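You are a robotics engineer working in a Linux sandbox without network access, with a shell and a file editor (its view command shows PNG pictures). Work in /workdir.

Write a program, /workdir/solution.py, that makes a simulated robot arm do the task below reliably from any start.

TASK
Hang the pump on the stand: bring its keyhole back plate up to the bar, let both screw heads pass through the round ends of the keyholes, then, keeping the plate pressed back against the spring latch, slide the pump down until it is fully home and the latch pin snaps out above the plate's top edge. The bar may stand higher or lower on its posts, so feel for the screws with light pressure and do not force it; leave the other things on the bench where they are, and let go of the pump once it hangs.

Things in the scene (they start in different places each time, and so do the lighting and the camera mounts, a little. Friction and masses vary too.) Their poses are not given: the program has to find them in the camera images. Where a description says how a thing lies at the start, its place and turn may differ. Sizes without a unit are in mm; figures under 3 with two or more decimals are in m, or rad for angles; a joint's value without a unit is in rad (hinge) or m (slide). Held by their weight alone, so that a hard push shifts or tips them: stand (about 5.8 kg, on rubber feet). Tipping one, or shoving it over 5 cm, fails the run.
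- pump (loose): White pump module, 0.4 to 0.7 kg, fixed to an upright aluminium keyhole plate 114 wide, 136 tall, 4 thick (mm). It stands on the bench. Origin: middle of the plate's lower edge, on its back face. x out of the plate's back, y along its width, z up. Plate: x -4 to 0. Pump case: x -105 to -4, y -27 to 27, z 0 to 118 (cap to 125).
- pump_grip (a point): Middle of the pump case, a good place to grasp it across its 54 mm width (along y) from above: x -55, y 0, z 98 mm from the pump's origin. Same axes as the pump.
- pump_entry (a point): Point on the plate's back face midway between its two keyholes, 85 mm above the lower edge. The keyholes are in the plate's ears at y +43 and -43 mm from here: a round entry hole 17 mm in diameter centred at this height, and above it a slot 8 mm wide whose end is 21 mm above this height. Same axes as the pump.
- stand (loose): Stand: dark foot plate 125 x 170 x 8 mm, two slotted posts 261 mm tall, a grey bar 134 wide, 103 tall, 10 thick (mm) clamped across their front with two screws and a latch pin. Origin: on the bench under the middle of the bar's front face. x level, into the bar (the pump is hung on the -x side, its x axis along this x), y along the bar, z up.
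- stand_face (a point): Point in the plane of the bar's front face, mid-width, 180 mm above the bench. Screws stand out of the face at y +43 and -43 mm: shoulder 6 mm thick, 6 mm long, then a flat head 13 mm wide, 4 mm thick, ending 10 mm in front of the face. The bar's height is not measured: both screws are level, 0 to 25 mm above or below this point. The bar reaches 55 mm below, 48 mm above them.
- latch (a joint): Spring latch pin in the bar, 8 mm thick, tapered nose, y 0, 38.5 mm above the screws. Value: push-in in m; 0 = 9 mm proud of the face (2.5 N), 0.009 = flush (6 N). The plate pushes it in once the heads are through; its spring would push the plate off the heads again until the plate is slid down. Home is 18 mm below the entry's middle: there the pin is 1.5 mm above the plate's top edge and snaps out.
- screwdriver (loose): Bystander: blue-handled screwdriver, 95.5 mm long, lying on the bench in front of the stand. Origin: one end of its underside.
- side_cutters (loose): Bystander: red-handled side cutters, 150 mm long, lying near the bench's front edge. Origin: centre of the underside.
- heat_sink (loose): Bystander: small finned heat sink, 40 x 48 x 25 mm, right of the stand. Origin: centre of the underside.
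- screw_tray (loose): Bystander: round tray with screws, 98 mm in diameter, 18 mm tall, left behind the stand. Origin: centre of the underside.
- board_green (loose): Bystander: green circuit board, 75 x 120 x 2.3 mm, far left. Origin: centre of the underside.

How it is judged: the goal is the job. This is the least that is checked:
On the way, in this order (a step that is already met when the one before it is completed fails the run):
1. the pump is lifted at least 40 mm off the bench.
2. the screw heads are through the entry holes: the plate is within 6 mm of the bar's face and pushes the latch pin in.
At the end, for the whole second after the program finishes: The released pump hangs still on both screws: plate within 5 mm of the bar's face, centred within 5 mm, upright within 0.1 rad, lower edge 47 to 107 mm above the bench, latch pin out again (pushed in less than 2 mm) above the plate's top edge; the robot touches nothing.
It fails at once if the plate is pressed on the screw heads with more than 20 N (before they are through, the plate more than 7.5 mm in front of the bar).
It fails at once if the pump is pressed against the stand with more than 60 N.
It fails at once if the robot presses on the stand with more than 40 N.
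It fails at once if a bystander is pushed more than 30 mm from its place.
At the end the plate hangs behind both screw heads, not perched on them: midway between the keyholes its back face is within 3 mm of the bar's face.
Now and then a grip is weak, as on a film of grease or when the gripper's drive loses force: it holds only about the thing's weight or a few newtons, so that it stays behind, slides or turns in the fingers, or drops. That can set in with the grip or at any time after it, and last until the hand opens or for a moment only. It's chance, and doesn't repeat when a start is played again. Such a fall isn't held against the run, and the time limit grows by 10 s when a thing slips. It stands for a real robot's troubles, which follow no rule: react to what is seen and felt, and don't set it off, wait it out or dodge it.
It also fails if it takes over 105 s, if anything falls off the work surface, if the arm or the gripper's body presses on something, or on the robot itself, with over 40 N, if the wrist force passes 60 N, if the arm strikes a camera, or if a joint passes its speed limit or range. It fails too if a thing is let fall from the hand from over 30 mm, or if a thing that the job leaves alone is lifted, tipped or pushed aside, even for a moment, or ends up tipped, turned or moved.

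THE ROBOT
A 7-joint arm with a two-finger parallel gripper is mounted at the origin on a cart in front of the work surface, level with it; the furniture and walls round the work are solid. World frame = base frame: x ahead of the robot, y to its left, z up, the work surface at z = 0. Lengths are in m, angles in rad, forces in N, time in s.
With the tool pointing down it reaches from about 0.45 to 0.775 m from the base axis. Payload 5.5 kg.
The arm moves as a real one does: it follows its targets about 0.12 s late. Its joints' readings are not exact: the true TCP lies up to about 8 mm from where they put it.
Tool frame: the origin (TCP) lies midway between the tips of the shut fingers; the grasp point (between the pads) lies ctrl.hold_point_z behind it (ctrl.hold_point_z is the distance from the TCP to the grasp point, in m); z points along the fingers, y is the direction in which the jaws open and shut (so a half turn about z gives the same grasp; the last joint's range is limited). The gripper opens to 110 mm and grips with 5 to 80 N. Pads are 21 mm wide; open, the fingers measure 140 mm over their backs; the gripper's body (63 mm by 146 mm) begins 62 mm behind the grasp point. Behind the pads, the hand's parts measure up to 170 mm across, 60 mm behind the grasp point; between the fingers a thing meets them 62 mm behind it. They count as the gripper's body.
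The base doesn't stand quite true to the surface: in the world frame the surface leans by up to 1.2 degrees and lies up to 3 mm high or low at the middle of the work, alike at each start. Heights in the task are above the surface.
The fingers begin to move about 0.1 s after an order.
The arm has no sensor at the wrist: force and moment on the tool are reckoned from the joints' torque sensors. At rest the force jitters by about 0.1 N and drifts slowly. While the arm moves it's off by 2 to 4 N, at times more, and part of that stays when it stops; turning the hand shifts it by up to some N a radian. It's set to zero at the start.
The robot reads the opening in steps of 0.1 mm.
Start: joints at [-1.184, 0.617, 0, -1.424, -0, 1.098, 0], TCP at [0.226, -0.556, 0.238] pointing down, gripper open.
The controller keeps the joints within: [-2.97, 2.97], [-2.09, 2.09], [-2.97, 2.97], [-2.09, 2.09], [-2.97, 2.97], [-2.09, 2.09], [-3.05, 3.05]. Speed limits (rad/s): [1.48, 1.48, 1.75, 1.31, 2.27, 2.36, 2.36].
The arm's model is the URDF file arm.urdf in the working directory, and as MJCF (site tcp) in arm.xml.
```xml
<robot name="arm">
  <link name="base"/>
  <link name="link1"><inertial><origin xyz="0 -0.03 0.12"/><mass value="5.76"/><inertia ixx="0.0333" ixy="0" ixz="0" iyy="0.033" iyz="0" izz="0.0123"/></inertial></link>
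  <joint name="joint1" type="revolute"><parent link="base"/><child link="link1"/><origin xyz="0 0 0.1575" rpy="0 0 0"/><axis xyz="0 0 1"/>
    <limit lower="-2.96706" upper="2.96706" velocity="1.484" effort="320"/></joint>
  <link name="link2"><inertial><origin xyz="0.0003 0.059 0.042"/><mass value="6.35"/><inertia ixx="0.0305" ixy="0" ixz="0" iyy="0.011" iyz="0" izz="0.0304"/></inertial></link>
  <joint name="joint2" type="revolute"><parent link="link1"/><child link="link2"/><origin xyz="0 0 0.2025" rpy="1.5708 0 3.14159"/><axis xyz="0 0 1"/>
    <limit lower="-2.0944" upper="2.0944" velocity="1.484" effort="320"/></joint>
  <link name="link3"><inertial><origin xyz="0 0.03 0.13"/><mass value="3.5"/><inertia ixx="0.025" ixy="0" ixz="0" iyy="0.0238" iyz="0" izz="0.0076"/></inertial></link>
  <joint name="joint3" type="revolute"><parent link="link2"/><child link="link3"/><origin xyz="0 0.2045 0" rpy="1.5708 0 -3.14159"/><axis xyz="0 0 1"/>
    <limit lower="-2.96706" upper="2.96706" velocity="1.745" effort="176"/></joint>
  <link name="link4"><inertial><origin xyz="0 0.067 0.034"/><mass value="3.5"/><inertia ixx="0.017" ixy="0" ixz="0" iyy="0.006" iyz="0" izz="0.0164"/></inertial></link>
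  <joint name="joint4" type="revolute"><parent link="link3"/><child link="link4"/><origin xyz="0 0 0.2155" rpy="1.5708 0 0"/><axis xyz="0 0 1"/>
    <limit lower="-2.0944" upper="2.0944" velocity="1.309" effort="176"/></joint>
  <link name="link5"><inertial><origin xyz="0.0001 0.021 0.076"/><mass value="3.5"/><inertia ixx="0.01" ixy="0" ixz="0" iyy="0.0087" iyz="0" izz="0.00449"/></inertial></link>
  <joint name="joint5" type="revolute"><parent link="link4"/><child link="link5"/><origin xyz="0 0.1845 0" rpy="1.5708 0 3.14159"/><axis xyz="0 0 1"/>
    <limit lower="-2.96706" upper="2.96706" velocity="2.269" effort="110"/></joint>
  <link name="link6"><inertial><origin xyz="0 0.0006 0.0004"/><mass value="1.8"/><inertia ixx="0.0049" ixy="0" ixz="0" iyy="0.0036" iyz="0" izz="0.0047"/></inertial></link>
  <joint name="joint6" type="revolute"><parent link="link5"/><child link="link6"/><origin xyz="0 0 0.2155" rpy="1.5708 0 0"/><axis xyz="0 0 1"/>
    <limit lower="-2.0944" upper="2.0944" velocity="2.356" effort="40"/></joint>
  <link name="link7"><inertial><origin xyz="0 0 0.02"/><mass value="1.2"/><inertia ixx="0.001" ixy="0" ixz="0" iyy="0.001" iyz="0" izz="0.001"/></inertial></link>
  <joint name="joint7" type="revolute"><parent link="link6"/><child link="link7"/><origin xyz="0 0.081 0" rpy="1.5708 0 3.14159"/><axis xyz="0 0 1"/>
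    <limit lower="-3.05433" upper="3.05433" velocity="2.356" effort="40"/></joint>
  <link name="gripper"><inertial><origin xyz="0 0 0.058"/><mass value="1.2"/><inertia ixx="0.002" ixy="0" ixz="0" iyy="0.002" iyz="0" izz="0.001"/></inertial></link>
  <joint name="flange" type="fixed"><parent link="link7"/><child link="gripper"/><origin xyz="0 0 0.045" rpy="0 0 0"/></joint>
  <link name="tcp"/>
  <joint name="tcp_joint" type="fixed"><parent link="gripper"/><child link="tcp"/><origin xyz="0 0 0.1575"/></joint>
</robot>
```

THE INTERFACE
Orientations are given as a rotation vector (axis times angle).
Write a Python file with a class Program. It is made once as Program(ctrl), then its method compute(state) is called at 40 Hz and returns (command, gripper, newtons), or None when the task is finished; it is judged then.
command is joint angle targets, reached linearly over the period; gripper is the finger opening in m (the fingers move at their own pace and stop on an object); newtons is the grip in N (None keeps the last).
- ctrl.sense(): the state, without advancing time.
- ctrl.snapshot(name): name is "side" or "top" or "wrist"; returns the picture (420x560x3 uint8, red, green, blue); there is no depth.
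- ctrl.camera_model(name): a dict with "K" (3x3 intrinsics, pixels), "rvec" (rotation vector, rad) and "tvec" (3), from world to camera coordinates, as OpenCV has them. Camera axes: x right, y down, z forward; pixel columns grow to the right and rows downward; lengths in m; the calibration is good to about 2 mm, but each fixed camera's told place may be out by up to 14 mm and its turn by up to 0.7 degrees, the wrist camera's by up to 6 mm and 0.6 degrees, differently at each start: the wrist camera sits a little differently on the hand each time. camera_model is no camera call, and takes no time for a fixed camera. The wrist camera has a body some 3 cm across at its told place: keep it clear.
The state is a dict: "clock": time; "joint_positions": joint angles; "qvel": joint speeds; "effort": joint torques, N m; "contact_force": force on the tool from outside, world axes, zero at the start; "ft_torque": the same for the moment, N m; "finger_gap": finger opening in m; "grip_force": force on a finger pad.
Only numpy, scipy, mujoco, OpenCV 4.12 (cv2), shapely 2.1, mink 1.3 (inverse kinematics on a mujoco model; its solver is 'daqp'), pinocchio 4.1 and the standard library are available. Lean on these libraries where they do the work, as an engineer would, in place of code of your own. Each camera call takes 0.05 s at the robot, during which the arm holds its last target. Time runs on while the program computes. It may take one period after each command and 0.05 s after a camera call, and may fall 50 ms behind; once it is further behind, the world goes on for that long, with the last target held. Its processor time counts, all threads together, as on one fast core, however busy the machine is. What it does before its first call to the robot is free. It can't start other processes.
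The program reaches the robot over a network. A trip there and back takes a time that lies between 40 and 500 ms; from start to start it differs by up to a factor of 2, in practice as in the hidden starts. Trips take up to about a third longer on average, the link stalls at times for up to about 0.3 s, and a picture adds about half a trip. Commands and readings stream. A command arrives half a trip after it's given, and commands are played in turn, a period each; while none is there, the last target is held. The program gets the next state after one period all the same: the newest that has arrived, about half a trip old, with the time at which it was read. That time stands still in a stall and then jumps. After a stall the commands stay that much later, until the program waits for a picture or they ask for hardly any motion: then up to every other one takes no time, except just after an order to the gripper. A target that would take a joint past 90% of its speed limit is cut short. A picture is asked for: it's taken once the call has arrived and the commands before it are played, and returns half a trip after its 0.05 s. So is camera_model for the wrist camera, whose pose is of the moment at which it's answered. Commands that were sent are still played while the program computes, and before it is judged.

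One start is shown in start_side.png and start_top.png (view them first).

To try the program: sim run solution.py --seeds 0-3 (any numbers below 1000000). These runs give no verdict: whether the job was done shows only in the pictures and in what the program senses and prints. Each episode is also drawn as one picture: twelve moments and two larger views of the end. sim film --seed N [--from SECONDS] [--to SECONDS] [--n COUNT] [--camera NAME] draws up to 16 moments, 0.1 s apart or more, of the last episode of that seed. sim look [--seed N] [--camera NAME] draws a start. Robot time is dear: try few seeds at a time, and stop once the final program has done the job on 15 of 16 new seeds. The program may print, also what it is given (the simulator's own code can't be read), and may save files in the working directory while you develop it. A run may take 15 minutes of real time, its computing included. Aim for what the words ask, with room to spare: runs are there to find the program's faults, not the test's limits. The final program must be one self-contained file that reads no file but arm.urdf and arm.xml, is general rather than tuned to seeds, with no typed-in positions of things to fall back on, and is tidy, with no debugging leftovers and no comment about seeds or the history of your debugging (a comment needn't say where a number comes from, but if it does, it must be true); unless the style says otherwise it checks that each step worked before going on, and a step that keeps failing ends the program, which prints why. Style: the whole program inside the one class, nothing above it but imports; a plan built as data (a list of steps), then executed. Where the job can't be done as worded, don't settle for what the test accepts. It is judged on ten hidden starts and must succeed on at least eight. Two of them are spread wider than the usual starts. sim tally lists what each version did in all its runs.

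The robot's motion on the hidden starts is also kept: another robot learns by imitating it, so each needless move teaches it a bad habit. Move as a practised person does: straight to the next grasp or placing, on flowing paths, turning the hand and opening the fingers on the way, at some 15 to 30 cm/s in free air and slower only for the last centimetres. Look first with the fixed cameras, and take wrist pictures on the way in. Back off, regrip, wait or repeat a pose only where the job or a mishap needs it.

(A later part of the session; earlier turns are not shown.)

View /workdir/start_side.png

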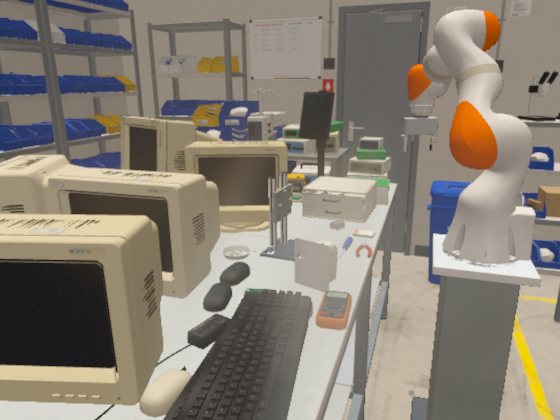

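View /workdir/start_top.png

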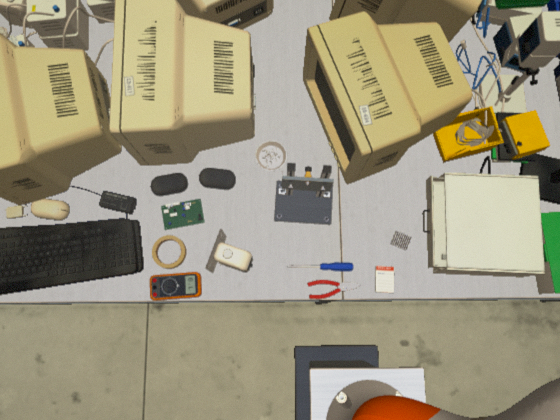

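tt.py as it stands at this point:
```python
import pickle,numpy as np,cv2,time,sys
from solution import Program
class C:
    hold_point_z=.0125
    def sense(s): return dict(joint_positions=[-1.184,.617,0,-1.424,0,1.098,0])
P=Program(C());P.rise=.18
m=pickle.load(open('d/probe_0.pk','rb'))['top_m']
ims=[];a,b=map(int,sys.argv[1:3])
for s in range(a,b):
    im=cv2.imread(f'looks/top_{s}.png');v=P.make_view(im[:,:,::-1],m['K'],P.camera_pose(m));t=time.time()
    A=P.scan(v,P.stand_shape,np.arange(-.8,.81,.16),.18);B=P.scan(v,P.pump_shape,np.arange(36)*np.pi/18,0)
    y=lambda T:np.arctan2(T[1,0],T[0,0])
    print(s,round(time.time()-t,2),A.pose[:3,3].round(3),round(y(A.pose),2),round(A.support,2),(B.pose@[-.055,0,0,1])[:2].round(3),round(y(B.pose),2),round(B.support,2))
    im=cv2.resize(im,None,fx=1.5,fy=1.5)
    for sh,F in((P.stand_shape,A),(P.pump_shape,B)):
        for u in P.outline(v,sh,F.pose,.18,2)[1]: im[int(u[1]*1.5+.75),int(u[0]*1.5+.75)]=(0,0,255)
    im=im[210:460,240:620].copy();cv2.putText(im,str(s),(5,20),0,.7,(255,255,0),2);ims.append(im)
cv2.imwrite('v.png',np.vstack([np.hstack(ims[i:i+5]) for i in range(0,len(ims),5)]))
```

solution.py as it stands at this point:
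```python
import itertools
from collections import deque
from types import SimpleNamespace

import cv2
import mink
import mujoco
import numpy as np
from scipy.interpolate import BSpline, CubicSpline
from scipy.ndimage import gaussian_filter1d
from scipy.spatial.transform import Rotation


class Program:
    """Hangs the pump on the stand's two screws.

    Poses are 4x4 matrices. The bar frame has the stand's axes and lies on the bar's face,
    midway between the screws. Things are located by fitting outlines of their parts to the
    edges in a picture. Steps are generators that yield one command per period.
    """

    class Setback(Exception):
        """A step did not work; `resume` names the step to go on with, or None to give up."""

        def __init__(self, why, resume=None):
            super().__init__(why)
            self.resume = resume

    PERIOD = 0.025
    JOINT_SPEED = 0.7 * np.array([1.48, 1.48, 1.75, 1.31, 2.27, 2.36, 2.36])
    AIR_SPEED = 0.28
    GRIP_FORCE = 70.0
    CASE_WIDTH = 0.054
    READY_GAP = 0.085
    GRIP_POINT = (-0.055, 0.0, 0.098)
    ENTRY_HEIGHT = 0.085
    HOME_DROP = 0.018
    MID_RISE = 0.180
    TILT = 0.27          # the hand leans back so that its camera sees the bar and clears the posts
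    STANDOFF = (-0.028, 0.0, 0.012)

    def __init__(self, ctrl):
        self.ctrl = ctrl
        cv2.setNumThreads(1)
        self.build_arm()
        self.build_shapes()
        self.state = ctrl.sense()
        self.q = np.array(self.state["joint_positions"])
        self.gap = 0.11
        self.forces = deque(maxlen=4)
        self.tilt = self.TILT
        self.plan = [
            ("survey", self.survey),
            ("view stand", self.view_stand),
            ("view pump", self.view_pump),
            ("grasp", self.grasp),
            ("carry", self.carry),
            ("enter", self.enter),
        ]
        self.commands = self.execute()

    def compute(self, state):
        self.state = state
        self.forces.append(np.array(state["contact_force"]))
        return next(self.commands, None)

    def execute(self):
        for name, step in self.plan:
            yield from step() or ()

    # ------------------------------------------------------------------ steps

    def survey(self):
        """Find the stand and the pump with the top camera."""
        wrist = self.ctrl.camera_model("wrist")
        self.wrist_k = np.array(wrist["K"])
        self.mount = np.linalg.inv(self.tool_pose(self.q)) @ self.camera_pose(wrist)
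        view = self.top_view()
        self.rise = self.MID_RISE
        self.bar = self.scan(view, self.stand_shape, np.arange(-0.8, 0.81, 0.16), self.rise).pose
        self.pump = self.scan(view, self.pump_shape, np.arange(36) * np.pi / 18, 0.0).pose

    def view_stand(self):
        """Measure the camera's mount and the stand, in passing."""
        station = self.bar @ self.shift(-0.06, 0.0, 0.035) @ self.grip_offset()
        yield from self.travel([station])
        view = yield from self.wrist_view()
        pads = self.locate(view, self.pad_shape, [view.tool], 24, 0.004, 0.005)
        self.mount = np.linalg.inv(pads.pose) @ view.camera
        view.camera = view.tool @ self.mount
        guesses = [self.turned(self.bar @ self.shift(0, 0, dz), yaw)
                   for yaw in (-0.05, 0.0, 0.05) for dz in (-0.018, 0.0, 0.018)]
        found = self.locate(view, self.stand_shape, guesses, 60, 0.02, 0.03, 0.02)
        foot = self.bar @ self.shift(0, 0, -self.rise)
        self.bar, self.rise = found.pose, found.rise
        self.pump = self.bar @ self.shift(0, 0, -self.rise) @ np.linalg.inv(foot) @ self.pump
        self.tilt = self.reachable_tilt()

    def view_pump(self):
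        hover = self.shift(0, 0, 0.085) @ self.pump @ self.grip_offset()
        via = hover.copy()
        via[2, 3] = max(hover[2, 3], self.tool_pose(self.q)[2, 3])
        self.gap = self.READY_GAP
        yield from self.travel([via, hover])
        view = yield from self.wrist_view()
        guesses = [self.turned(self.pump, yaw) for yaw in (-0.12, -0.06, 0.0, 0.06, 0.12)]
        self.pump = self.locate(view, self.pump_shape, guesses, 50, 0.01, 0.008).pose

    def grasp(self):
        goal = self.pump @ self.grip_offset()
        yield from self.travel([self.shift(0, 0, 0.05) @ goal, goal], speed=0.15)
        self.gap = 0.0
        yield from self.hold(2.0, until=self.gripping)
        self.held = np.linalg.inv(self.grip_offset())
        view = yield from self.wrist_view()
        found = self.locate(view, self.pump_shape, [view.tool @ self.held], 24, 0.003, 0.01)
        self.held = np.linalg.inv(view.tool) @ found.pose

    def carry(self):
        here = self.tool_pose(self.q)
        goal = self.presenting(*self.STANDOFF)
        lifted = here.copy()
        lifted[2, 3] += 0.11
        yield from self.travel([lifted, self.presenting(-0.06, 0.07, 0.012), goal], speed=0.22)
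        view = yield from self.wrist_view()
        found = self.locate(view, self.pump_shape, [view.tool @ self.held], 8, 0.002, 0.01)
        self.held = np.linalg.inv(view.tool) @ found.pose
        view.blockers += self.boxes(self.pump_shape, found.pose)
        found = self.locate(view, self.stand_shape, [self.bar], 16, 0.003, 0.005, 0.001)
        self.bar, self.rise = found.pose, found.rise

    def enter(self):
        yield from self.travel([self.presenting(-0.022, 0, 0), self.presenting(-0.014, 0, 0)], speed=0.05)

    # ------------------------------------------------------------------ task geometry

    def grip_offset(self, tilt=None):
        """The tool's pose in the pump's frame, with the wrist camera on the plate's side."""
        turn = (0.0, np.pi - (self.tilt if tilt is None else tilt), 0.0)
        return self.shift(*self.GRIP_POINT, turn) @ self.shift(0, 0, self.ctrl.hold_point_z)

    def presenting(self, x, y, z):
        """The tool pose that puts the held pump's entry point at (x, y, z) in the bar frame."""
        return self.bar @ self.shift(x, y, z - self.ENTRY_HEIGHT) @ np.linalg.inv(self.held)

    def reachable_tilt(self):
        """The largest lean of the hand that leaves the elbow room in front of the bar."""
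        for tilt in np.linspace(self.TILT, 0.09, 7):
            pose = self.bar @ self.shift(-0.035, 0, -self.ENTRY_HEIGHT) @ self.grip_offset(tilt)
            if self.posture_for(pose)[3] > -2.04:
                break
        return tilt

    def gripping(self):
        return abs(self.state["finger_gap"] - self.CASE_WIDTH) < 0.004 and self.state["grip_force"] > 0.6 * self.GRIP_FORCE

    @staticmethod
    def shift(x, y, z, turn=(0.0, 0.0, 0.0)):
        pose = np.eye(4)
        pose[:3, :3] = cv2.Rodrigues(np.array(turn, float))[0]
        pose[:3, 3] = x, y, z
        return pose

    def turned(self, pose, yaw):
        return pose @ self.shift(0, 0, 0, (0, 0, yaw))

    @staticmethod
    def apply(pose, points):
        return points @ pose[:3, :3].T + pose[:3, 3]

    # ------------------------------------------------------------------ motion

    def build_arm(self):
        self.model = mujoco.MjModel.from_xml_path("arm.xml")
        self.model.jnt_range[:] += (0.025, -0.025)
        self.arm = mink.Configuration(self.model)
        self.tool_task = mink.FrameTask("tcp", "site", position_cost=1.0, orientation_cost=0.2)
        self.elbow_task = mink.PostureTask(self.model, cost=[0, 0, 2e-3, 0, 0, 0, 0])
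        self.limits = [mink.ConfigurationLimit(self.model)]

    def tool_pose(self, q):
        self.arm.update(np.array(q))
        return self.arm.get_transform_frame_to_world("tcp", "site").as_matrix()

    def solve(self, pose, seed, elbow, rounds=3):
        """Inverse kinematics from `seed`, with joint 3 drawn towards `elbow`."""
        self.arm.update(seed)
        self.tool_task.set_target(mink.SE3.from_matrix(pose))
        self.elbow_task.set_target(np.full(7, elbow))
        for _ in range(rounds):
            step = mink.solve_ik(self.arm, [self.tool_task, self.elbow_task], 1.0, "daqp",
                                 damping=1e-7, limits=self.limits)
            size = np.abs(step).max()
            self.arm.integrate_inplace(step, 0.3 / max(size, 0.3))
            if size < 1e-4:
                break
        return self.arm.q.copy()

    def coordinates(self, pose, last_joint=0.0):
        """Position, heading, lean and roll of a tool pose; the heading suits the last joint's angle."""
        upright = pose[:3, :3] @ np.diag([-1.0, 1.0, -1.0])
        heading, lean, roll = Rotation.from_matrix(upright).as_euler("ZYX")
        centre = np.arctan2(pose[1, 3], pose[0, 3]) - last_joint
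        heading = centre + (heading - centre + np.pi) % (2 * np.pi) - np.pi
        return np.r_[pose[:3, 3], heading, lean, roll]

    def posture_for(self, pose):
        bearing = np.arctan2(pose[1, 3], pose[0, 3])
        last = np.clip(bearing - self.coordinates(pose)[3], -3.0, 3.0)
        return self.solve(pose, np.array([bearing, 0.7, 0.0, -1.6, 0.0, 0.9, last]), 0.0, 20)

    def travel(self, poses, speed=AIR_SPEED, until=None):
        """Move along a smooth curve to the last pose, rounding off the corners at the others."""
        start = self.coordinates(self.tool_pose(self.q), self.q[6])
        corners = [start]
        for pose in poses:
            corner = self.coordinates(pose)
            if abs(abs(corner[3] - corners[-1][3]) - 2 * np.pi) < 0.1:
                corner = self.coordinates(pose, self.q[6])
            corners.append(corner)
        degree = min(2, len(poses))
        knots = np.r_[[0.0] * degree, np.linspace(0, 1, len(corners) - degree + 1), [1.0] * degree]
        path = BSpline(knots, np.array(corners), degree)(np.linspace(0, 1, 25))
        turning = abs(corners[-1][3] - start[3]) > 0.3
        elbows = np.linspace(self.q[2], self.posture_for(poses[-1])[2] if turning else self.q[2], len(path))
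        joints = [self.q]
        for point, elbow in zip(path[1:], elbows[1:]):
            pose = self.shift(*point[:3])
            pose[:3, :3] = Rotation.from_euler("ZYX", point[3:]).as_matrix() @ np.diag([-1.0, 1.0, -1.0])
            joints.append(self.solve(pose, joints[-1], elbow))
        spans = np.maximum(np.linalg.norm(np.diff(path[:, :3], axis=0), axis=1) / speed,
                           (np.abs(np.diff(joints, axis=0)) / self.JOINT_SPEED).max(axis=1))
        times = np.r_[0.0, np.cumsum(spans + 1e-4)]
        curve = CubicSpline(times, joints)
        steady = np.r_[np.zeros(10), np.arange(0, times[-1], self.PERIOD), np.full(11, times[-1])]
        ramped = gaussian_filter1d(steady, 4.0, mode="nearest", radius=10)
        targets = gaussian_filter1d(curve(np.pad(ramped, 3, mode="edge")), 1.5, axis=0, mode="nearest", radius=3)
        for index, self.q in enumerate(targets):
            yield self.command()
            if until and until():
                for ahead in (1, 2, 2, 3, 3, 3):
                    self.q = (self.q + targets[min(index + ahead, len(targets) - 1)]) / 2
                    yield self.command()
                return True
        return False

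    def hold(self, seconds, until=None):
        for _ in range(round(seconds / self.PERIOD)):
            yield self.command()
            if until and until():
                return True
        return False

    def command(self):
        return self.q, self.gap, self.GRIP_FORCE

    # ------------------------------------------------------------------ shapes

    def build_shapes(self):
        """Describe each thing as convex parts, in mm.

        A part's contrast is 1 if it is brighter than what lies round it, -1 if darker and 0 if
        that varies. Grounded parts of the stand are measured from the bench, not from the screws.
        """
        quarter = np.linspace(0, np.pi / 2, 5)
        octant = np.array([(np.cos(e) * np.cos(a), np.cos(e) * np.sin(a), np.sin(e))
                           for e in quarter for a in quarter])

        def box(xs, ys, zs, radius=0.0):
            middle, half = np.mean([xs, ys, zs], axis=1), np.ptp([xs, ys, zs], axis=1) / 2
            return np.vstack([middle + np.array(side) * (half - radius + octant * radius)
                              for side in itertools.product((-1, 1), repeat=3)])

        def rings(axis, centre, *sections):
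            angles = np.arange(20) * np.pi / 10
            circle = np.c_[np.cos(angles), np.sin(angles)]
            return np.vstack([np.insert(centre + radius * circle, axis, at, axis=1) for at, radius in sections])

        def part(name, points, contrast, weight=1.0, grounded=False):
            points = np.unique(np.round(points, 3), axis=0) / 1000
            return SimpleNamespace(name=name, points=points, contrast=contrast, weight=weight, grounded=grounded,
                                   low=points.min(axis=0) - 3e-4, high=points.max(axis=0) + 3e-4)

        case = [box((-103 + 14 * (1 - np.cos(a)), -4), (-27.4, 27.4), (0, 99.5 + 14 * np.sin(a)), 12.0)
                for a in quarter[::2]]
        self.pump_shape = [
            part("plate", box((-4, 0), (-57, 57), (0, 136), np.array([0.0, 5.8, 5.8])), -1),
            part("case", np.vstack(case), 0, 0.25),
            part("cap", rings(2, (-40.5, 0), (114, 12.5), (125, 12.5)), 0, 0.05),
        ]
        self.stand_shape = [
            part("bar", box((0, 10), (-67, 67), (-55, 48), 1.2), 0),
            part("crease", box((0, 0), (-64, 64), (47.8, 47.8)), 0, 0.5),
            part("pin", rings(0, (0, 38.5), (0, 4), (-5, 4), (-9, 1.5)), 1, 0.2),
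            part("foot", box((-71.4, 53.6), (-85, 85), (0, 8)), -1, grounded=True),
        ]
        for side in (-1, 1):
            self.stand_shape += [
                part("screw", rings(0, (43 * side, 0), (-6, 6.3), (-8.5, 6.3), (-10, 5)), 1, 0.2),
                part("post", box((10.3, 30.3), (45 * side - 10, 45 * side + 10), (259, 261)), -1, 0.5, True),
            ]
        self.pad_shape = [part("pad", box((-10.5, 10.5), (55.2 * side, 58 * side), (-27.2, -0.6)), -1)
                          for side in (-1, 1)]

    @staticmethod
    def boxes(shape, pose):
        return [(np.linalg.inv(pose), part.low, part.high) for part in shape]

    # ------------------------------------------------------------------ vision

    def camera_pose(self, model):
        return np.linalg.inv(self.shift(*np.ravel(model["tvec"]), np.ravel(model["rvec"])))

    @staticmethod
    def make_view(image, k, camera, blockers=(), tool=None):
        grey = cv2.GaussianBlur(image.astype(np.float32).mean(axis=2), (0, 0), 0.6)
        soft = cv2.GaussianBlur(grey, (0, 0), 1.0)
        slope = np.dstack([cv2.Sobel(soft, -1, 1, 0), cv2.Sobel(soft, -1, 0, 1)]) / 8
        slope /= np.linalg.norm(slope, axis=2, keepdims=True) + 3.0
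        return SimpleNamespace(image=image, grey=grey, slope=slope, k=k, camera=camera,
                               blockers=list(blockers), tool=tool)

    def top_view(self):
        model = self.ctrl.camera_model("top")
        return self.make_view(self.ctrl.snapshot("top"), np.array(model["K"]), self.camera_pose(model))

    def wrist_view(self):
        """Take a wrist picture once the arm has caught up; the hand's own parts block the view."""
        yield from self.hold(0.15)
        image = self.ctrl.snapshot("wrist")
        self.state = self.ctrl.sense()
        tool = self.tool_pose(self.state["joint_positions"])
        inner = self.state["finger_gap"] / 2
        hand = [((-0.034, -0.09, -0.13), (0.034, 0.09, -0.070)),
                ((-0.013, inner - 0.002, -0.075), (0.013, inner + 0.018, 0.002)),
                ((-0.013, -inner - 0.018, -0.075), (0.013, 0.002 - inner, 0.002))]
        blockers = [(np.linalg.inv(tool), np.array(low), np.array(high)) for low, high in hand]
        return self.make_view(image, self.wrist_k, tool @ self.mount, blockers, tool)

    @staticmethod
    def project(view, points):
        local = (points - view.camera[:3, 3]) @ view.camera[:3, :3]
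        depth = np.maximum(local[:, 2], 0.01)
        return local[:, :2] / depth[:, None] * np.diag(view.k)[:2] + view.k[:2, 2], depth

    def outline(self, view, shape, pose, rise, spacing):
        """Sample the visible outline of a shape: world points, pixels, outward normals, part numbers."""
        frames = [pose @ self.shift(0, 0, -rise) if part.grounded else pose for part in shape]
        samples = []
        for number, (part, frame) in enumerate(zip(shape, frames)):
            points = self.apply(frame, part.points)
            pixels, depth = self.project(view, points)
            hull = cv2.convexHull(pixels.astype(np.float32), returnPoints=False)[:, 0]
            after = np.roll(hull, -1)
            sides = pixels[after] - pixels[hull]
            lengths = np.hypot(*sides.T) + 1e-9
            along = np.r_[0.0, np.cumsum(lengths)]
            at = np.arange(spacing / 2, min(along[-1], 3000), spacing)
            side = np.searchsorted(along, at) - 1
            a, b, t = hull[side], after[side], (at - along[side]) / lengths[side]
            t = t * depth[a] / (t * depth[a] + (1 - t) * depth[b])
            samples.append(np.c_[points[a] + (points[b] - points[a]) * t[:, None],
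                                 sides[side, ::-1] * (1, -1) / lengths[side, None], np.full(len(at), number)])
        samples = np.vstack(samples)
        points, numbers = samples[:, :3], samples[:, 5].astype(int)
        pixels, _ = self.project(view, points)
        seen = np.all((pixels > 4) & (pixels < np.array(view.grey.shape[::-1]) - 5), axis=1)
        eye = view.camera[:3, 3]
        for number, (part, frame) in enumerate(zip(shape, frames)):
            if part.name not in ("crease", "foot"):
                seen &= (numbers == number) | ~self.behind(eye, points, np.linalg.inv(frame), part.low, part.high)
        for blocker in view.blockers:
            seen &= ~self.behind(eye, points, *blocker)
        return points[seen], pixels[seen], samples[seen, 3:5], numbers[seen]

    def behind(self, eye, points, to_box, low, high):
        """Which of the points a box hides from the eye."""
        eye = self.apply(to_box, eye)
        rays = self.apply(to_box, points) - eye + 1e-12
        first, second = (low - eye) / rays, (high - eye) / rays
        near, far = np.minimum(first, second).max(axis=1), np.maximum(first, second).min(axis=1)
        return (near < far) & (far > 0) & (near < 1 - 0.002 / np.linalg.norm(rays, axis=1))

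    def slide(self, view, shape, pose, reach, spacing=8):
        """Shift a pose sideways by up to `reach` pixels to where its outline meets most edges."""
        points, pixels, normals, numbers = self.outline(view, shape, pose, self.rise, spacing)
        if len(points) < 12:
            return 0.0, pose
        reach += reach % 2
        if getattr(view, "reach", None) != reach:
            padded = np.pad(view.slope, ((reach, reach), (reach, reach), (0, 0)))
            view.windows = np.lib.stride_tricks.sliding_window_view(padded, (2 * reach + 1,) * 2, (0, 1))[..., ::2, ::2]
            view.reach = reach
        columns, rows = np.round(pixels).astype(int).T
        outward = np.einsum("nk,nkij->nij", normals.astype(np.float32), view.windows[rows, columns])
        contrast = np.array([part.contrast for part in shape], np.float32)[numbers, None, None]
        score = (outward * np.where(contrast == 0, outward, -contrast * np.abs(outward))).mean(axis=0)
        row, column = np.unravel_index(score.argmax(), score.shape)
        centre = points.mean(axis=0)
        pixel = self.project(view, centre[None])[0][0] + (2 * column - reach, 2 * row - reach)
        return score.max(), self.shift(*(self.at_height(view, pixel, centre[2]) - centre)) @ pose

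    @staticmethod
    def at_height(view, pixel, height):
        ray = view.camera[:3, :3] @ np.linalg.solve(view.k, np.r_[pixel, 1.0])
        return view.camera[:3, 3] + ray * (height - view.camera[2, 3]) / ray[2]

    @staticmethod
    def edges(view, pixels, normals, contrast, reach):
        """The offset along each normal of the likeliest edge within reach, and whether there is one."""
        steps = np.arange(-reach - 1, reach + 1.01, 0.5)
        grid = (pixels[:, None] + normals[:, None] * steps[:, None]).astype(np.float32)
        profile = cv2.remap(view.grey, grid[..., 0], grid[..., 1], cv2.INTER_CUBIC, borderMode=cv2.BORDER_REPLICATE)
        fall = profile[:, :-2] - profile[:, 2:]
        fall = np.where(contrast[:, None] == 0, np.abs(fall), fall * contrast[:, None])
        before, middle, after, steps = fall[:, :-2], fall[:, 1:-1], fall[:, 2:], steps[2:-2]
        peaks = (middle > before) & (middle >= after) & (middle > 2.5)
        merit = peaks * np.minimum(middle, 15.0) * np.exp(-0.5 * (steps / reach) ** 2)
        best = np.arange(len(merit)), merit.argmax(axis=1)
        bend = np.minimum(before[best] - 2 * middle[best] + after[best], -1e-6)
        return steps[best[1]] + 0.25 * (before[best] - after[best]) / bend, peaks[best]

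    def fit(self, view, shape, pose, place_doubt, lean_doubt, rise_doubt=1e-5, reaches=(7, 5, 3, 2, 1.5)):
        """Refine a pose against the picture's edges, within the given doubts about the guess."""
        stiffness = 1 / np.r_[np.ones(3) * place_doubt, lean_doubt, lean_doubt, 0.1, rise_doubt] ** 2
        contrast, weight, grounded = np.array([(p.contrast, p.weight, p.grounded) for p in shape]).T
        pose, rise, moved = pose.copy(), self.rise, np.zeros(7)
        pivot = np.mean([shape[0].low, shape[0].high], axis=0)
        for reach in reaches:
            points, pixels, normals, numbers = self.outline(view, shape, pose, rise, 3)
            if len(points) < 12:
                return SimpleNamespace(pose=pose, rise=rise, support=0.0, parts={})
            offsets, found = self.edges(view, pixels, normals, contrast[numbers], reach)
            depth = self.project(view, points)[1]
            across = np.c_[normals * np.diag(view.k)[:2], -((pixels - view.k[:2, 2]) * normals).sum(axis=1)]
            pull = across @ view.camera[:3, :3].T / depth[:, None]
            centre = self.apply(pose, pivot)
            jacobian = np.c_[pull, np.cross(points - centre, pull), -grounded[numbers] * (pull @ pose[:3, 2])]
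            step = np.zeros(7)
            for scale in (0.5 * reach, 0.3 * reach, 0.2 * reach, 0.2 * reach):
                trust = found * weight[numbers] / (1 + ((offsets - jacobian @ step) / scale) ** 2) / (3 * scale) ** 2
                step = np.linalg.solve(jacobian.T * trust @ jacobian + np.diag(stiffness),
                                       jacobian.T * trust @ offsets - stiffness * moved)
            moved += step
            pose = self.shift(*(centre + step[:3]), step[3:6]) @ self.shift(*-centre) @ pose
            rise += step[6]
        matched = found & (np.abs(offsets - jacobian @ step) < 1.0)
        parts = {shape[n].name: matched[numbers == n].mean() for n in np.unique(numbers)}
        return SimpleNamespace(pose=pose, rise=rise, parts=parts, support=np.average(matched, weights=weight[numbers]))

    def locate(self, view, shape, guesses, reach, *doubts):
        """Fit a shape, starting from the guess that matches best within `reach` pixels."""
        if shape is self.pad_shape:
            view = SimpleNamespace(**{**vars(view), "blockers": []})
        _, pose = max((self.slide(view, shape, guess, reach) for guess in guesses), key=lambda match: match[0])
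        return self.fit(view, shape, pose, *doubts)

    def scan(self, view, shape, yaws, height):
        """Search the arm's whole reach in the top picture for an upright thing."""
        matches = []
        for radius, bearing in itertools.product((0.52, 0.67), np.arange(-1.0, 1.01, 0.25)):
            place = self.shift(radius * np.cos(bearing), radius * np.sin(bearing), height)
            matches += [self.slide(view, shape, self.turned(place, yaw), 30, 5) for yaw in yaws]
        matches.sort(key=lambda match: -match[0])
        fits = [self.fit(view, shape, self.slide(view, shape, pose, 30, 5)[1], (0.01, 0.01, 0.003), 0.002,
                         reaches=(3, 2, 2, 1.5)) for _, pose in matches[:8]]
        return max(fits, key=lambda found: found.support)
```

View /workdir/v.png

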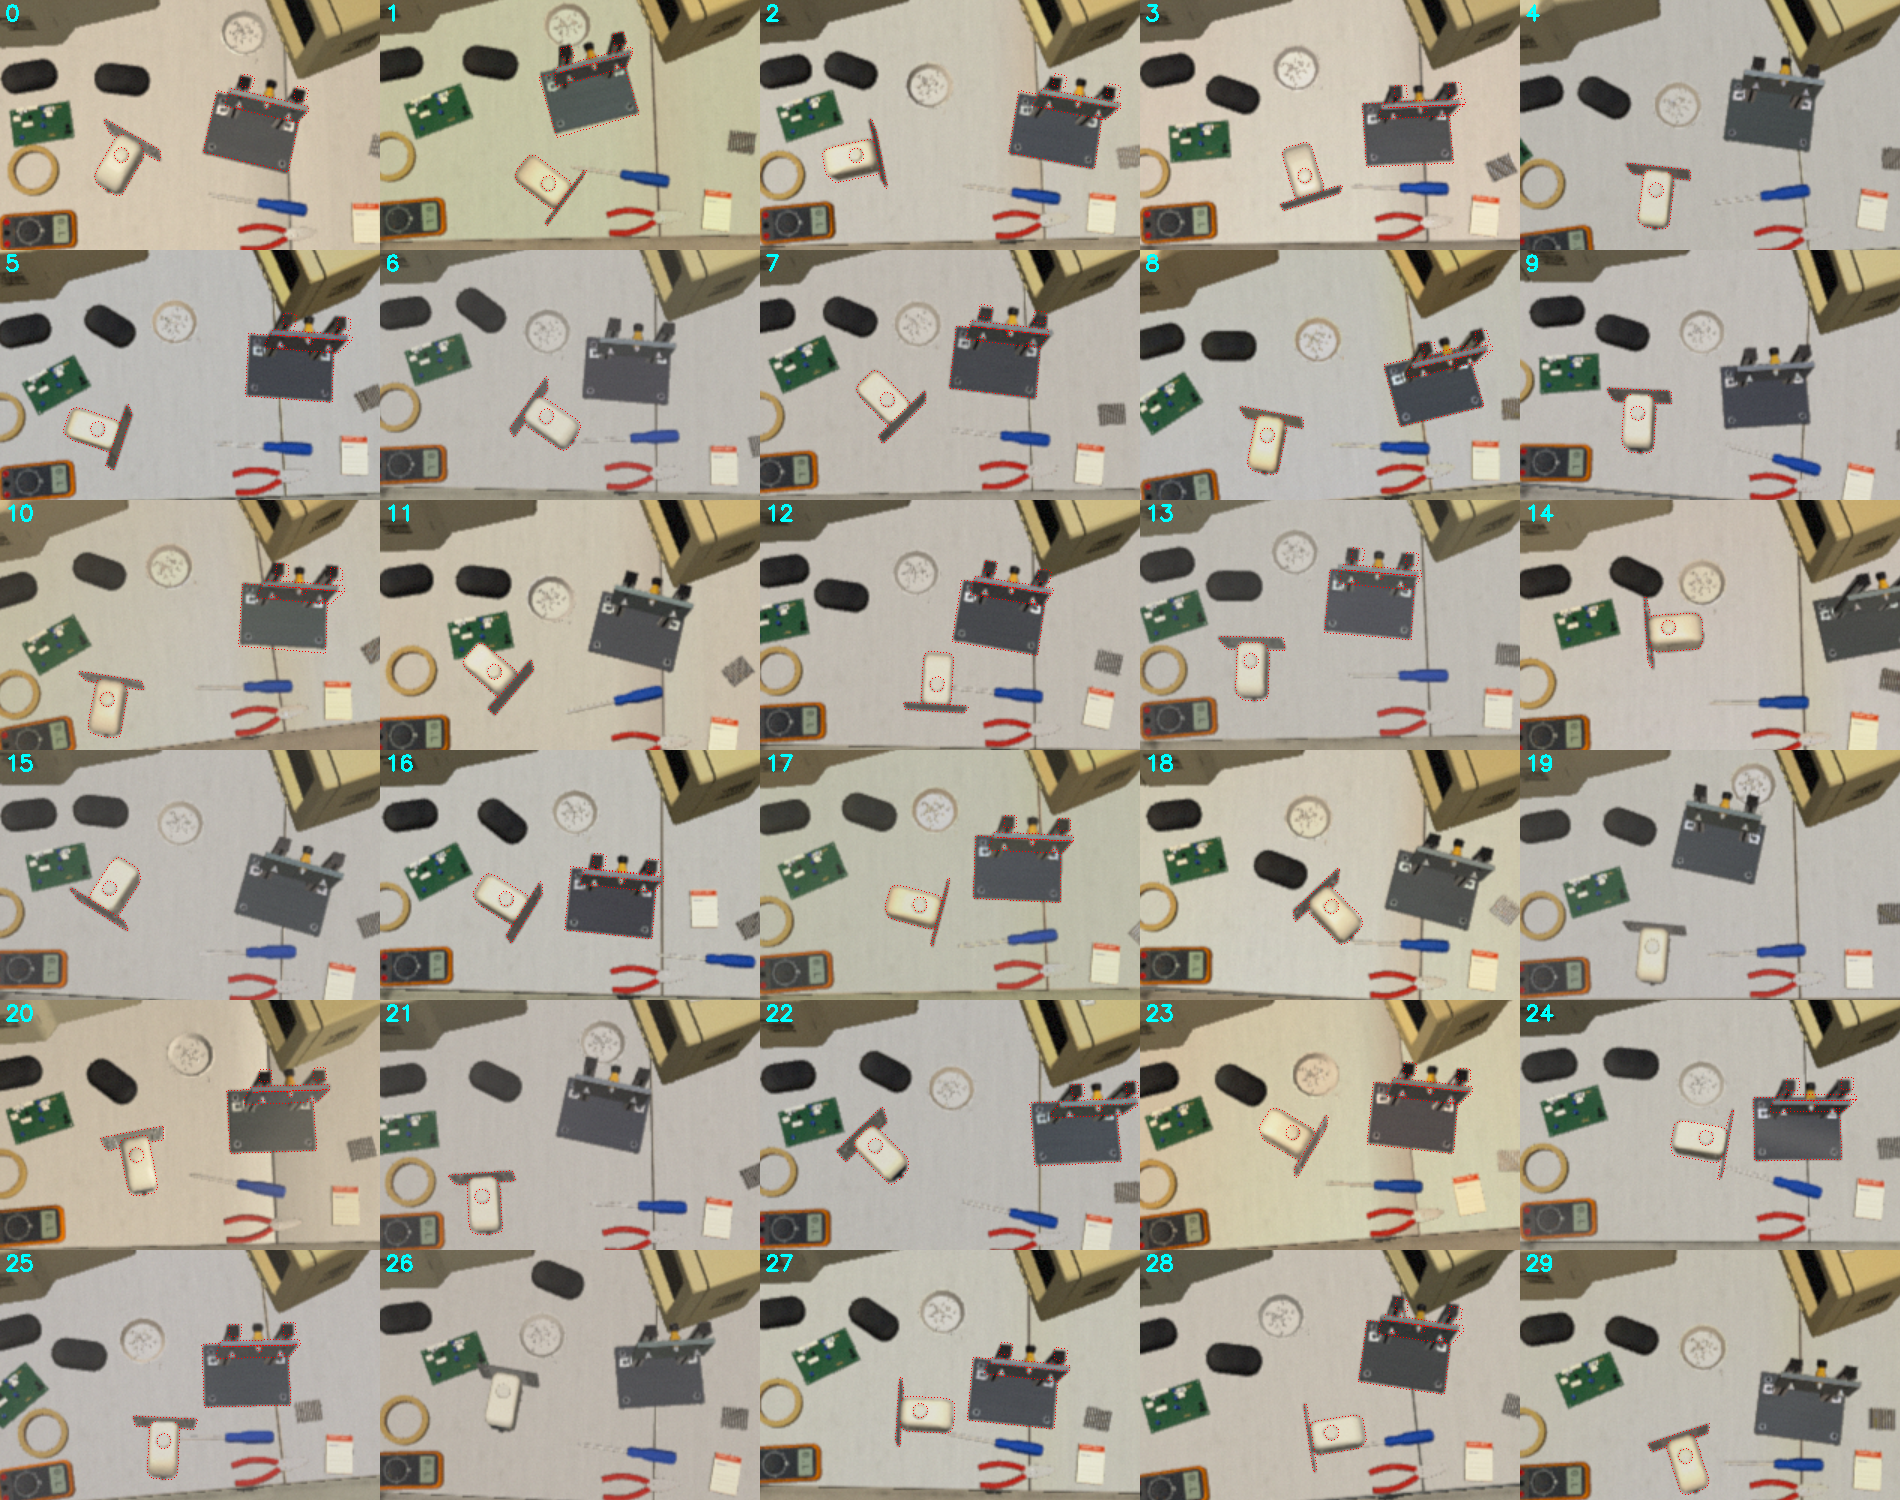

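```bash
cd /workdir; export OMP_NUM_THREADS=1 OPENBLAS_NUM_THREADS=1; python - <<'E'
s=open('solution.py').read()
s=s.replace("np.abs(outward))).mean(axis=0)","np.abs(outward))).sum(axis=0)")
i=s.index("    def scan(")
s=s[:i]+'''    def scan(self, view, shape, yaws, height):
        """Search the arm's whole reach in the top picture for an upright thing."""
        places = [self.shift(0.6 * np.cos(bearing), 0.6 * np.sin(bearing), height)
                  for bearing in np.arange(-0.9, 1.0, 0.3)]
        matches = [self.slide(view, shape, self.turned(place, yaw), 56, 6) for place in places for yaw in yaws]
        matches.sort(key=lambda match: -match[0])
        matches = [self.slide(view, shape, self.turned(pose, yaw), 8, 3)
                   for _, pose in matches[:12] for yaw in (-0.07, 0.0, 0.07)]
        self.dbg=matches
        _, pose = max(matches, key=lambda match: match[0])
        return self.fit(view, shape, pose, (0.01, 0.01, 0.002), 0.002, reaches=(3, 2, 2, 1.5))
'''
s=s.replace("np.arange(36) * np.pi / 18","np.arange(30) * np.pi / 15").replace("np.arange(-0.8, 0.81, 0.16)","np.linspace(-0.8, 0.8, 9)")
s=s.replace('''        if getattr(view, "reach", None) != reach:
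            padded = np.pad(view.slope, ((reach, reach), (reach, reach), (0, 0)))
            view.windows = np.lib.stride_tricks.sliding_window_view(padded, (2 * reach + 1,) * 2, (0, 1))[..., ::2, ::2]
            view.reach = reach
        columns, rows = np.round(pixels).astype(int).T
        outward = np.einsum("nk,nkij->nij", normals.astype(np.float32), view.windows[rows, columns])
''','''        windows = np.lib.stride_tricks.sliding_window_view(view.slope, (2 * reach + 1,) * 2, (0, 1))[..., ::2, ::2]
        columns, rows = np.round(pixels).astype(int).T + self.MAX_SLIDE - reach
        outward = np.einsum("nk,nkij->nij", normals.astype(np.float32), windows[rows, columns])
''').replace("        reach += reach % 2\n","").replace("    @staticmethod\n    def make_view(image","    def make_view(self, image").replace("keepdims=True) + 3.0\n","keepdims=True) + 3.0\n        slope = np.pad(slope, [(self.MAX_SLIDE,) * 2] * 2 + [(0, 0)])\n").replace("    STANDOFF =","    MAX_SLIDE = 80\n    STANDOFF =")
open('solution.py','w').write(s)
s=open('tt.py').read()
s=s.replace("A=P.scan(v,P.stand_shape,np.arange(-.8,.81,.16),.18);B=P.scan(v,P.pump_shape,np.arange(36)*np.pi/18,0)","""mg=lambda F:(round(float(max(a for a,b in P.dbg))),round(float(max([0]+[a for a,b in P.dbg if np.linalg.norm(b[:2,3]-F.pose[:2,3])>.03]))))
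    A=P.scan(v,P.stand_shape,np.linspace(-.8,.8,9),.18);ma=mg(A);B=P.scan(v,P.pump_shape,np.arange(30)*np.pi/15,0);mb=mg(B)""").replace("round(B.support,2))","round(B.support,2),ma,mb)")
open('tt.py','w').write(s)
E
python tt.py 0 120
```

```text
0 1.31 [0.592 0.126 0.18 ] -0.25 0.67 [0.508 0.387] -0.52 0.9 (84, 54) (38, 31)
1 1.27 [0.663 0.215 0.18 ] 0.27 0.63 [0.479 0.307] -2.23 1.0 (84, 56) (36, 32)
2 1.24 [0.594 0.04  0.18 ] -0.19 0.78 [0.516 0.439] -1.36 0.88 (91, 59) (37, 33)
3 1.24 [0.586 0.099 0.18 ] 0.05 0.6 [0.497 0.306] -2.85 1.0 (84, 56) (44, 33)
4 1.24 [0.631 0.13  0.18 ] -0.14 0.66 [0.443 0.355] -0.12 0.97 (83, 58) (37, 30)
5 1.25 [0.618 0.052 0.179] -0.07 0.84 [0.483 0.436] -1.89 0.91 (83, 59) (42, 35)
6 1.23 [0.605 0.138 0.18 ] -0.09 0.58 [0.492 0.287] 0.96 0.96 (67, 56) (36, 33)
7 1.27 [0.632 0.159 0.18 ] -0.14 0.83 [0.541 0.379] -2.37 0.91 (85, 58) (39, 27)
8 1.25 [0.582 0.049 0.18 ] 0.23 0.8 [0.452 0.372] -0.19 0.92 (87, 59) (40, 33)
9 1.28 [0.564 0.145 0.18 ] 0.05 0.78 [0.492 0.387] -0.06 0.93 (84, 58) (42, 34)
10 1.34 [0.616 0.065 0.18 ] -0.08 0.64 [0.427 0.407] -0.17 0.97 (78, 56) (35, 32)
11 1.25 [0.597 0.115 0.18 ] -0.26 0.67 [0.5   0.403] -2.29 0.99 (88, 57) (42, 33)
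12 1.24 [0.619 0.152 0.179] -0.17 0.78 [0.482 0.279] 3.07 0.97 (85, 58) (36, 34)
13 1.57 [0.644 0.171 0.18 ] -0.1 0.69 [0.496 0.399] -0.03 0.81 (84, 56) (42, 30)
14 1.54 [ 0.606 -0.047  0.18 ] 0.19 0.67 [0.569 0.316] 1.67 0.9 (77, 50) (33, 29)
15 1.39 [0.564 0.064 0.18 ] -0.29 0.83 [0.563 0.393] 2.57 0.95 (85, 55) (42, 28)
16 1.31 [0.549 0.169 0.179] -0.11 0.82 [0.54  0.383] -2.14 1.0 (88, 62) (41, 33)
17 1.32 [0.616 0.117 0.18 ] -0.05 0.87 [0.525 0.325] -1.85 0.96 (88, 58) (33, 27)
18 1.33 [0.577 0.046 0.18 ] -0.27 0.79 [0.507 0.244] 0.75 0.98 (92, 55) (40, 33)
19 1.29 [0.662 0.232 0.18 ] -0.22 0.79 [0.431 0.361] -0.1 0.96 (93, 57) (35, 32)
20 1.45 [0.613 0.09  0.18 ] 0.03 0.85 [0.506 0.351] 0.19 0.93 (80, 46) (37, 31)
21 2.0 [0.62  0.185 0.18 ] -0.2 0.68 [0.432 0.413] 0.05 0.98 (89, 63) (38, 30)
22 1.32 [0.588 0.004 0.179] 0.05 0.81 [0.527 0.38 ] 0.78 0.94 (91, 55) (40, 32)
23 1.3 [0.618 0.086 0.179] -0.12 0.86 [0.569 0.335] -2.12 0.95 (91, 55) (37, 33)
24 1.24 [0.589 0.079 0.18 ] -0.01 0.56 [0.553 0.278] -1.76 0.89 (74, 60) (34, 29)
25 1.26 [0.605 0.141 0.18 ] 0.02 0.83 [0.441 0.304] -0.05 0.92 (84, 53) (37, 31)
26 1.27 [0.604 0.076 0.18 ] 0.06 0.81 [0.531 0.378] -0.2 0.84 (82, 52) (41, 32)
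27 1.37 [0.568 0.126 0.179] -0.11 0.87 [0.419 0.561] 1.56 0.48 (91, 59) (34, 34)
28 1.36 [0.639 0.1   0.18 ] -0.15 0.79 [0.472 0.24 ] 1.72 0.92 (84, 61) (36, 33)
29 1.31 [0.541 0.074 0.18 ] -0.14 0.75 [0.415 0.297] 0.31 0.97 (91, 59) (35, 34)
30 1.28 [0.643 0.169 0.18 ] 0.03 0.87 [0.5   0.261] 1.28 0.94 (91, 59) (34, 32)
31 1.53 [0.638 0.066 0.179] 0.06 0.81 [0.388 0.538] 1.71 0.59 (84, 66) (32, 30)
32 1.77 [0.629 0.102 0.179] -0.02 0.83 [0.537 0.365] 1.02 0.94 (89, 58) (43, 31)
33 1.33 [0.58  0.123 0.18 ] -0.22 0.68 [0.552 0.32 ] -1.98 0.93 (86, 50) (39, 31)
34 1.31 [0.586 0.137 0.18 ] 0.1 0.85 [0.521 0.31 ] 1.63 0.8 (82, 55) (31, 27)
35 1.29 [0.648 0.157 0.18 ] 0.25 0.69 [0.546 0.442] -1.38 0.57 (71, 52) (34, 28)
36 1.27 [0.535 0.039 0.18 ] -0.1 0.74 [0.528 0.37 ] -2.1 0.72 (79, 53) (40, 30)
37 1.38 [0.578 0.018 0.179] 0.12 0.81 [0.52  0.236] -1.57 0.89 (95, 60) (35, 32)
38 1.68 [0.598 0.138 0.18 ] -0.04 0.79 [0.498 0.377] -0.99 0.97 (84, 49) (38, 28)
39 1.27 [0.635 0.151 0.179] -0.09 0.75 [0.413 0.527] 1.65 0.48 (72, 55) (33, 29)
40 1.29 [0.524 0.016 0.18 ] -0.36 0.79 [0.45  0.314] -0.94 0.95 (86, 46) (38, 32)
41 1.29 [0.606 0.092 0.18 ] 0.16 0.68 [0.442 0.387] -0.41 0.96 (77, 56) (39, 33)
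42 1.32 [0.557 0.101 0.18 ] 0.02 0.6 [0.512 0.394] -1.81 0.9 (81, 57) (40, 31)
43 1.4 [0.613 0.097 0.18 ] 0.19 0.63 [0.492 0.269] 1.33 0.95 (85, 56) (35, 34)
44 1.59 [0.61  0.043 0.18 ] 0.24 0.77 [0.443 0.389] -0.05 0.98 (87, 55) (39, 32)
45 2.02 [0.584 0.059 0.18 ] 0.18 0.63 [0.42 0.32] 0.44 0.96 (86, 53) (37, 31)
46 1.76 [0.617 0.023 0.18 ] 0.07 0.79 [0.605 0.246] 3.13 1.0 (85, 58) (41, 29)
47 1.62 [0.591 0.006 0.18 ] -0.26 0.8 [0.504 0.339] -1.01 0.93 (95, 55) (38, 32)
48 2.04 [0.585 0.086 0.18 ] 0.14 0.68 [0.545 0.33 ] -2.22 0.9 (87, 58) (39, 31)
49 1.97 [0.578 0.125 0.18 ] 0.01 0.76 [0.577 0.331] 2.63 0.99 (81, 54) (39, 31)
50 1.82 [0.587 0.113 0.179] 0.22 0.87 [0.504 0.266] 0.36 0.96 (89, 58) (42, 33)
51 1.95 [0.638 0.06  0.18 ] -0.07 0.65 [0.499 0.348] -0.8 0.92 (85, 53) (37, 33)
52 1.29 [0.567 0.057 0.179] -0.19 0.83 [0.501 0.366] 1.44 0.96 (86, 48) (38, 34)
53 1.28 [0.58  0.014 0.18 ] 0.08 0.65 [0.519 0.36 ] 0.31 0.96 (83, 50) (40, 33)
54 1.25 [0.622 0.112 0.18 ] 0.09 0.78 [0.532 0.434] 2.57 0.95 (79, 57) (38, 31)
55 1.4 [0.661 0.09  0.18 ] -0.0 0.67 [0.495 0.376] -1.58 0.91 (89, 63) (38, 33)
56 1.29 [0.63  0.07  0.179] 0.21 0.81 [0.477 0.394] -0.51 0.79 (86, 54) (37, 33)
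57 1.9 [0.529 0.081 0.179] -0.16 0.74 [0.499 0.304] 1.2 0.81 (82, 57) (39, 31)
58 1.8 [0.632 0.16  0.18 ] -0.16 0.85 [0.539 0.402] -0.1 0.88 (83, 54) (39, 29)
59 1.25 [0.641 0.249 0.18 ] 0.06 0.77 [0.471 0.278] -2.41 0.91 (88, 54) (37, 33)
60 1.23 [0.599 0.034 0.181] 0.23 0.82 [0.595 0.326] 2.19 0.82 (83, 57) (36, 29)
61 1.19 [0.613 0.098 0.18 ] 0.09 0.65 [0.47  0.352] 0.35 0.98 (80, 56) (36, 33)
62 1.23 [0.546 0.014 0.18 ] -0.15 0.87 [0.551 0.304] 2.5 0.94 (88, 57) (42, 32)
63 1.19 [0.646 0.228 0.179] -0.01 0.88 [0.491 0.268] 2.88 1.0 (92, 60) (35, 32)
64 1.2 [0.584 0.06  0.179] -0.18 0.83 [0.596 0.402] -2.31 0.99 (91, 53) (45, 32)
65 1.19 [0.66  0.21  0.179] -0.08 0.85 [0.387 0.54 ] 1.66 0.54 (99, 60) (32, 32)
66 1.18 [0.592 0.07  0.18 ] 0.09 0.64 [0.404 0.536] 1.65 0.45 (72, 57) (33, 31)
67 1.16 [0.563 0.115 0.18 ] -0.12 0.65 [0.584 0.411] -2.65 0.93 (72, 57) (36, 32)
68 1.16 [0.659 0.194 0.179] 0.03 0.84 [0.572 0.52 ] -1.44 0.49 (86, 54) (30, 30)
69 1.15 [0.616 0.093 0.18 ] 0.12 0.84 [0.487 0.27 ] 1.91 1.0 (82, 55) (35, 27)
70 1.14 [0.577 0.223 0.18 ] 0.34 0.72 [0.376 0.545] 1.74 0.48 (78, 46) (31, 28)
71 1.17 [0.639 0.148 0.18 ] -0.0 0.86 [0.579 0.343] -1.43 0.91 (82, 52) (33, 30)
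72 1.16 [0.621 0.125 0.18 ] -0.21 0.86 [0.5   0.272] -0.63 0.96 (85, 56) (42, 31)
73 1.22 [ 0.655 -0.02   0.179] 0.31 0.68 [0.463 0.276] 1.58 0.93 (79, 61) (35, 33)
74 1.17 [0.665 0.171 0.18 ] 0.04 0.82 [0.476 0.343] 0.87 0.77 (83, 53) (34, 31)
75 1.12 [0.595 0.071 0.18 ] 0.23 0.58 [0.469 0.379] 0.52 0.97 (82, 57) (40, 30)
76 1.14 [0.626 0.124 0.18 ] 0.09 0.58 [0.553 0.351] -1.94 0.9 (78, 54) (38, 33)
77 1.16 [0.63  0.016 0.179] -0.08 0.82 [0.415 0.541] 1.54 0.59 (83, 56) (34, 34)
78 1.19 [0.56  0.128 0.18 ] 0.16 0.72 [0.501 0.459] -1.14 0.96 (84, 60) (34, 30)
79 1.16 [0.61  0.038 0.18 ] -0.21 0.53 [0.509 0.247] -0.35 0.92 (73, 48) (36, 26)
80 1.19 [0.602 0.081 0.18 ] 0.1 0.62 [0.537 0.391] -2.17 0.67 (81, 51) (39, 29)
81 1.17 [0.586 0.068 0.18 ] 0.0 0.84 [0.56  0.393] 1.95 0.93 (86, 53) (34, 31)
82 1.21 [0.637 0.175 0.179] 0.23 0.82 [0.525 0.43 ] -1.95 0.92 (87, 59) (39, 34)
83 1.25 [0.589 0.007 0.18 ] -0.1 0.88 [0.532 0.235] 1.95 0.79 (86, 59) (38, 28)
84 1.24 [0.579 0.098 0.18 ] 0.2 0.87 [0.486 0.327] -1.97 0.91 (94, 57) (37, 32)
85 1.25 [0.607 0.048 0.18 ] 0.01 0.84 [0.564 0.364] 1.51 0.92 (83, 62) (36, 30)
86 1.24 [0.601 0.054 0.18 ] -0.1 0.86 [0.485 0.274] -0.64 0.9 (81, 52) (34, 31)
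87 1.26 [0.604 0.024 0.179] -0.01 0.83 [0.553 0.297] 1.43 0.89 (92, 57) (33, 30)
88 1.29 [0.586 0.094 0.18 ] 0.08 0.72 [0.586 0.321] -2.65 1.0 (86, 56) (39, 30)
89 1.39 [0.604 0.047 0.18 ] -0.18 0.8 [0.502 0.267] 0.9 0.96 (88, 54) (36, 34)
90 1.25 [0.588 0.033 0.18 ] -0.07 0.83 [0.521 0.248] -1.9 0.98 (85, 53) (29, 27)
91 1.26 [0.607 0.051 0.18 ] -0.13 0.86 [0.599 0.339] -2.08 0.94 (91, 57) (40, 28)
92 1.24 [0.577 0.038 0.18 ] -0.07 0.65 [0.515 0.428] 2.25 0.97 (85, 54) (37, 33)
93 1.2 [ 0.579 -0.     0.18 ] -0.09 0.67 [0.484 0.284] -2.32 0.89 (73, 55) (34, 31)
94 1.35 [0.634 0.13  0.179] -0.25 0.65 [0.42  0.534] 1.64 0.48 (79, 50) (34, 30)
95 1.25 [0.641 0.083 0.18 ] -0.01 0.88 [0.573 0.427] 2.0 0.97 (89, 56) (33, 32)
96 1.26 [0.565 0.051 0.179] -0.08 0.84 [0.487 0.322] -1.23 0.9 (89, 55) (34, 32)
97 1.24 [0.661 0.204 0.18 ] 0.22 0.75 [0.522 0.371] -0.62 0.99 (81, 54) (40, 29)
98 1.25 [0.595 0.058 0.18 ] -0.06 0.84 [0.537 0.454] -1.67 0.94 (84, 57) (41, 30)
99 1.27 [0.619 0.036 0.18 ] 0.26 0.69 [0.49  0.279] 1.1 0.92 (89, 59) (38, 32)
100 1.28 [0.599 0.065 0.18 ] -0.08 0.5 [0.494 0.423] 2.57 0.96 (76, 57) (37, 28)
101 1.23 [0.637 0.171 0.179] 0.09 0.8 [0.501 0.356] -0.3 0.94 (88, 60) (42, 34)
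102 1.23 [0.639 0.056 0.18 ] -0.07 0.81 [0.507 0.311] -0.32 0.75 (79, 54) (42, 29)
103 1.26 [0.588 0.08  0.18 ] 0.17 0.8 [0.479 0.337] -0.15 0.97 (88, 57) (41, 33)
104 1.26 [0.568 0.058 0.18 ] -0.29 0.84 [0.529 0.285] -2.81 0.99 (88, 56) (39, 32)
105 1.27 [0.67  0.162 0.179] 0.05 0.85 [0.503 0.341] 0.16 0.94 (84, 59) (41, 32)
106 1.24 [0.557 0.098 0.18 ] -0.01 0.67 [0.482 0.268] 1.12 0.78 (79, 48) (32, 32)
107 1.2 [0.599 0.069 0.18 ] 0.05 0.81 [0.487 0.327] 1.92 0.97 (84, 57) (33, 33)
108 1.22 [0.578 0.051 0.18 ] -0.17 0.85 [0.532 0.361] 2.65 0.92 (94, 56) (42, 31)
109 1.22 [0.597 0.124 0.18 ] -0.09 0.65 [0.555 0.435] -2.46 0.72 (74, 55) (38, 32)
110 1.23 [0.594 0.023 0.18 ] -0.02 0.86 [0.536 0.336] -1.19 0.91 (90, 56) (37, 33)
111 1.25 [ 0.593 -0.03   0.18 ] 0.02 0.83 [0.46  0.201] 0.6 0.92 (78, 45) (32, 31)
112 1.29 [0.564 0.085 0.179] -0.29 0.66 [0.463 0.366] -0.88 0.96 (80, 51) (36, 32)
113 1.26 [0.595 0.028 0.179] 0.01 0.77 [0.504 0.364] -1.92 0.88 (85, 56) (36, 30)
114 1.25 [0.599 0.125 0.18 ] 0.07 0.81 [0.549 0.34 ] 1.78 0.92 (86, 59) (37, 32)
115 1.25 [0.574 0.159 0.18 ] 0.1 0.8 [0.406 0.549] 1.62 0.51 (91, 55) (34, 31)
116 1.23 [0.576 0.122 0.18 ] 0.23 0.62 [0.459 0.328] 1.09 0.91 (77, 55) (37, 27)
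117 1.25 [0.618 0.027 0.179] -0.1 0.73 [0.525 0.237] -0.73 0.75 (77, 49) (40, 33)
118 1.27 [0.558 0.051 0.179] -0.15 0.81 [0.44  0.288] 0.06 0.97 (87, 59) (36, 34)
119 1.28 [0.631 0.119 0.18 ] -0.12 0.65 [0.503 0.218] 2.04 0.97 (87, 58) (42, 32)
```

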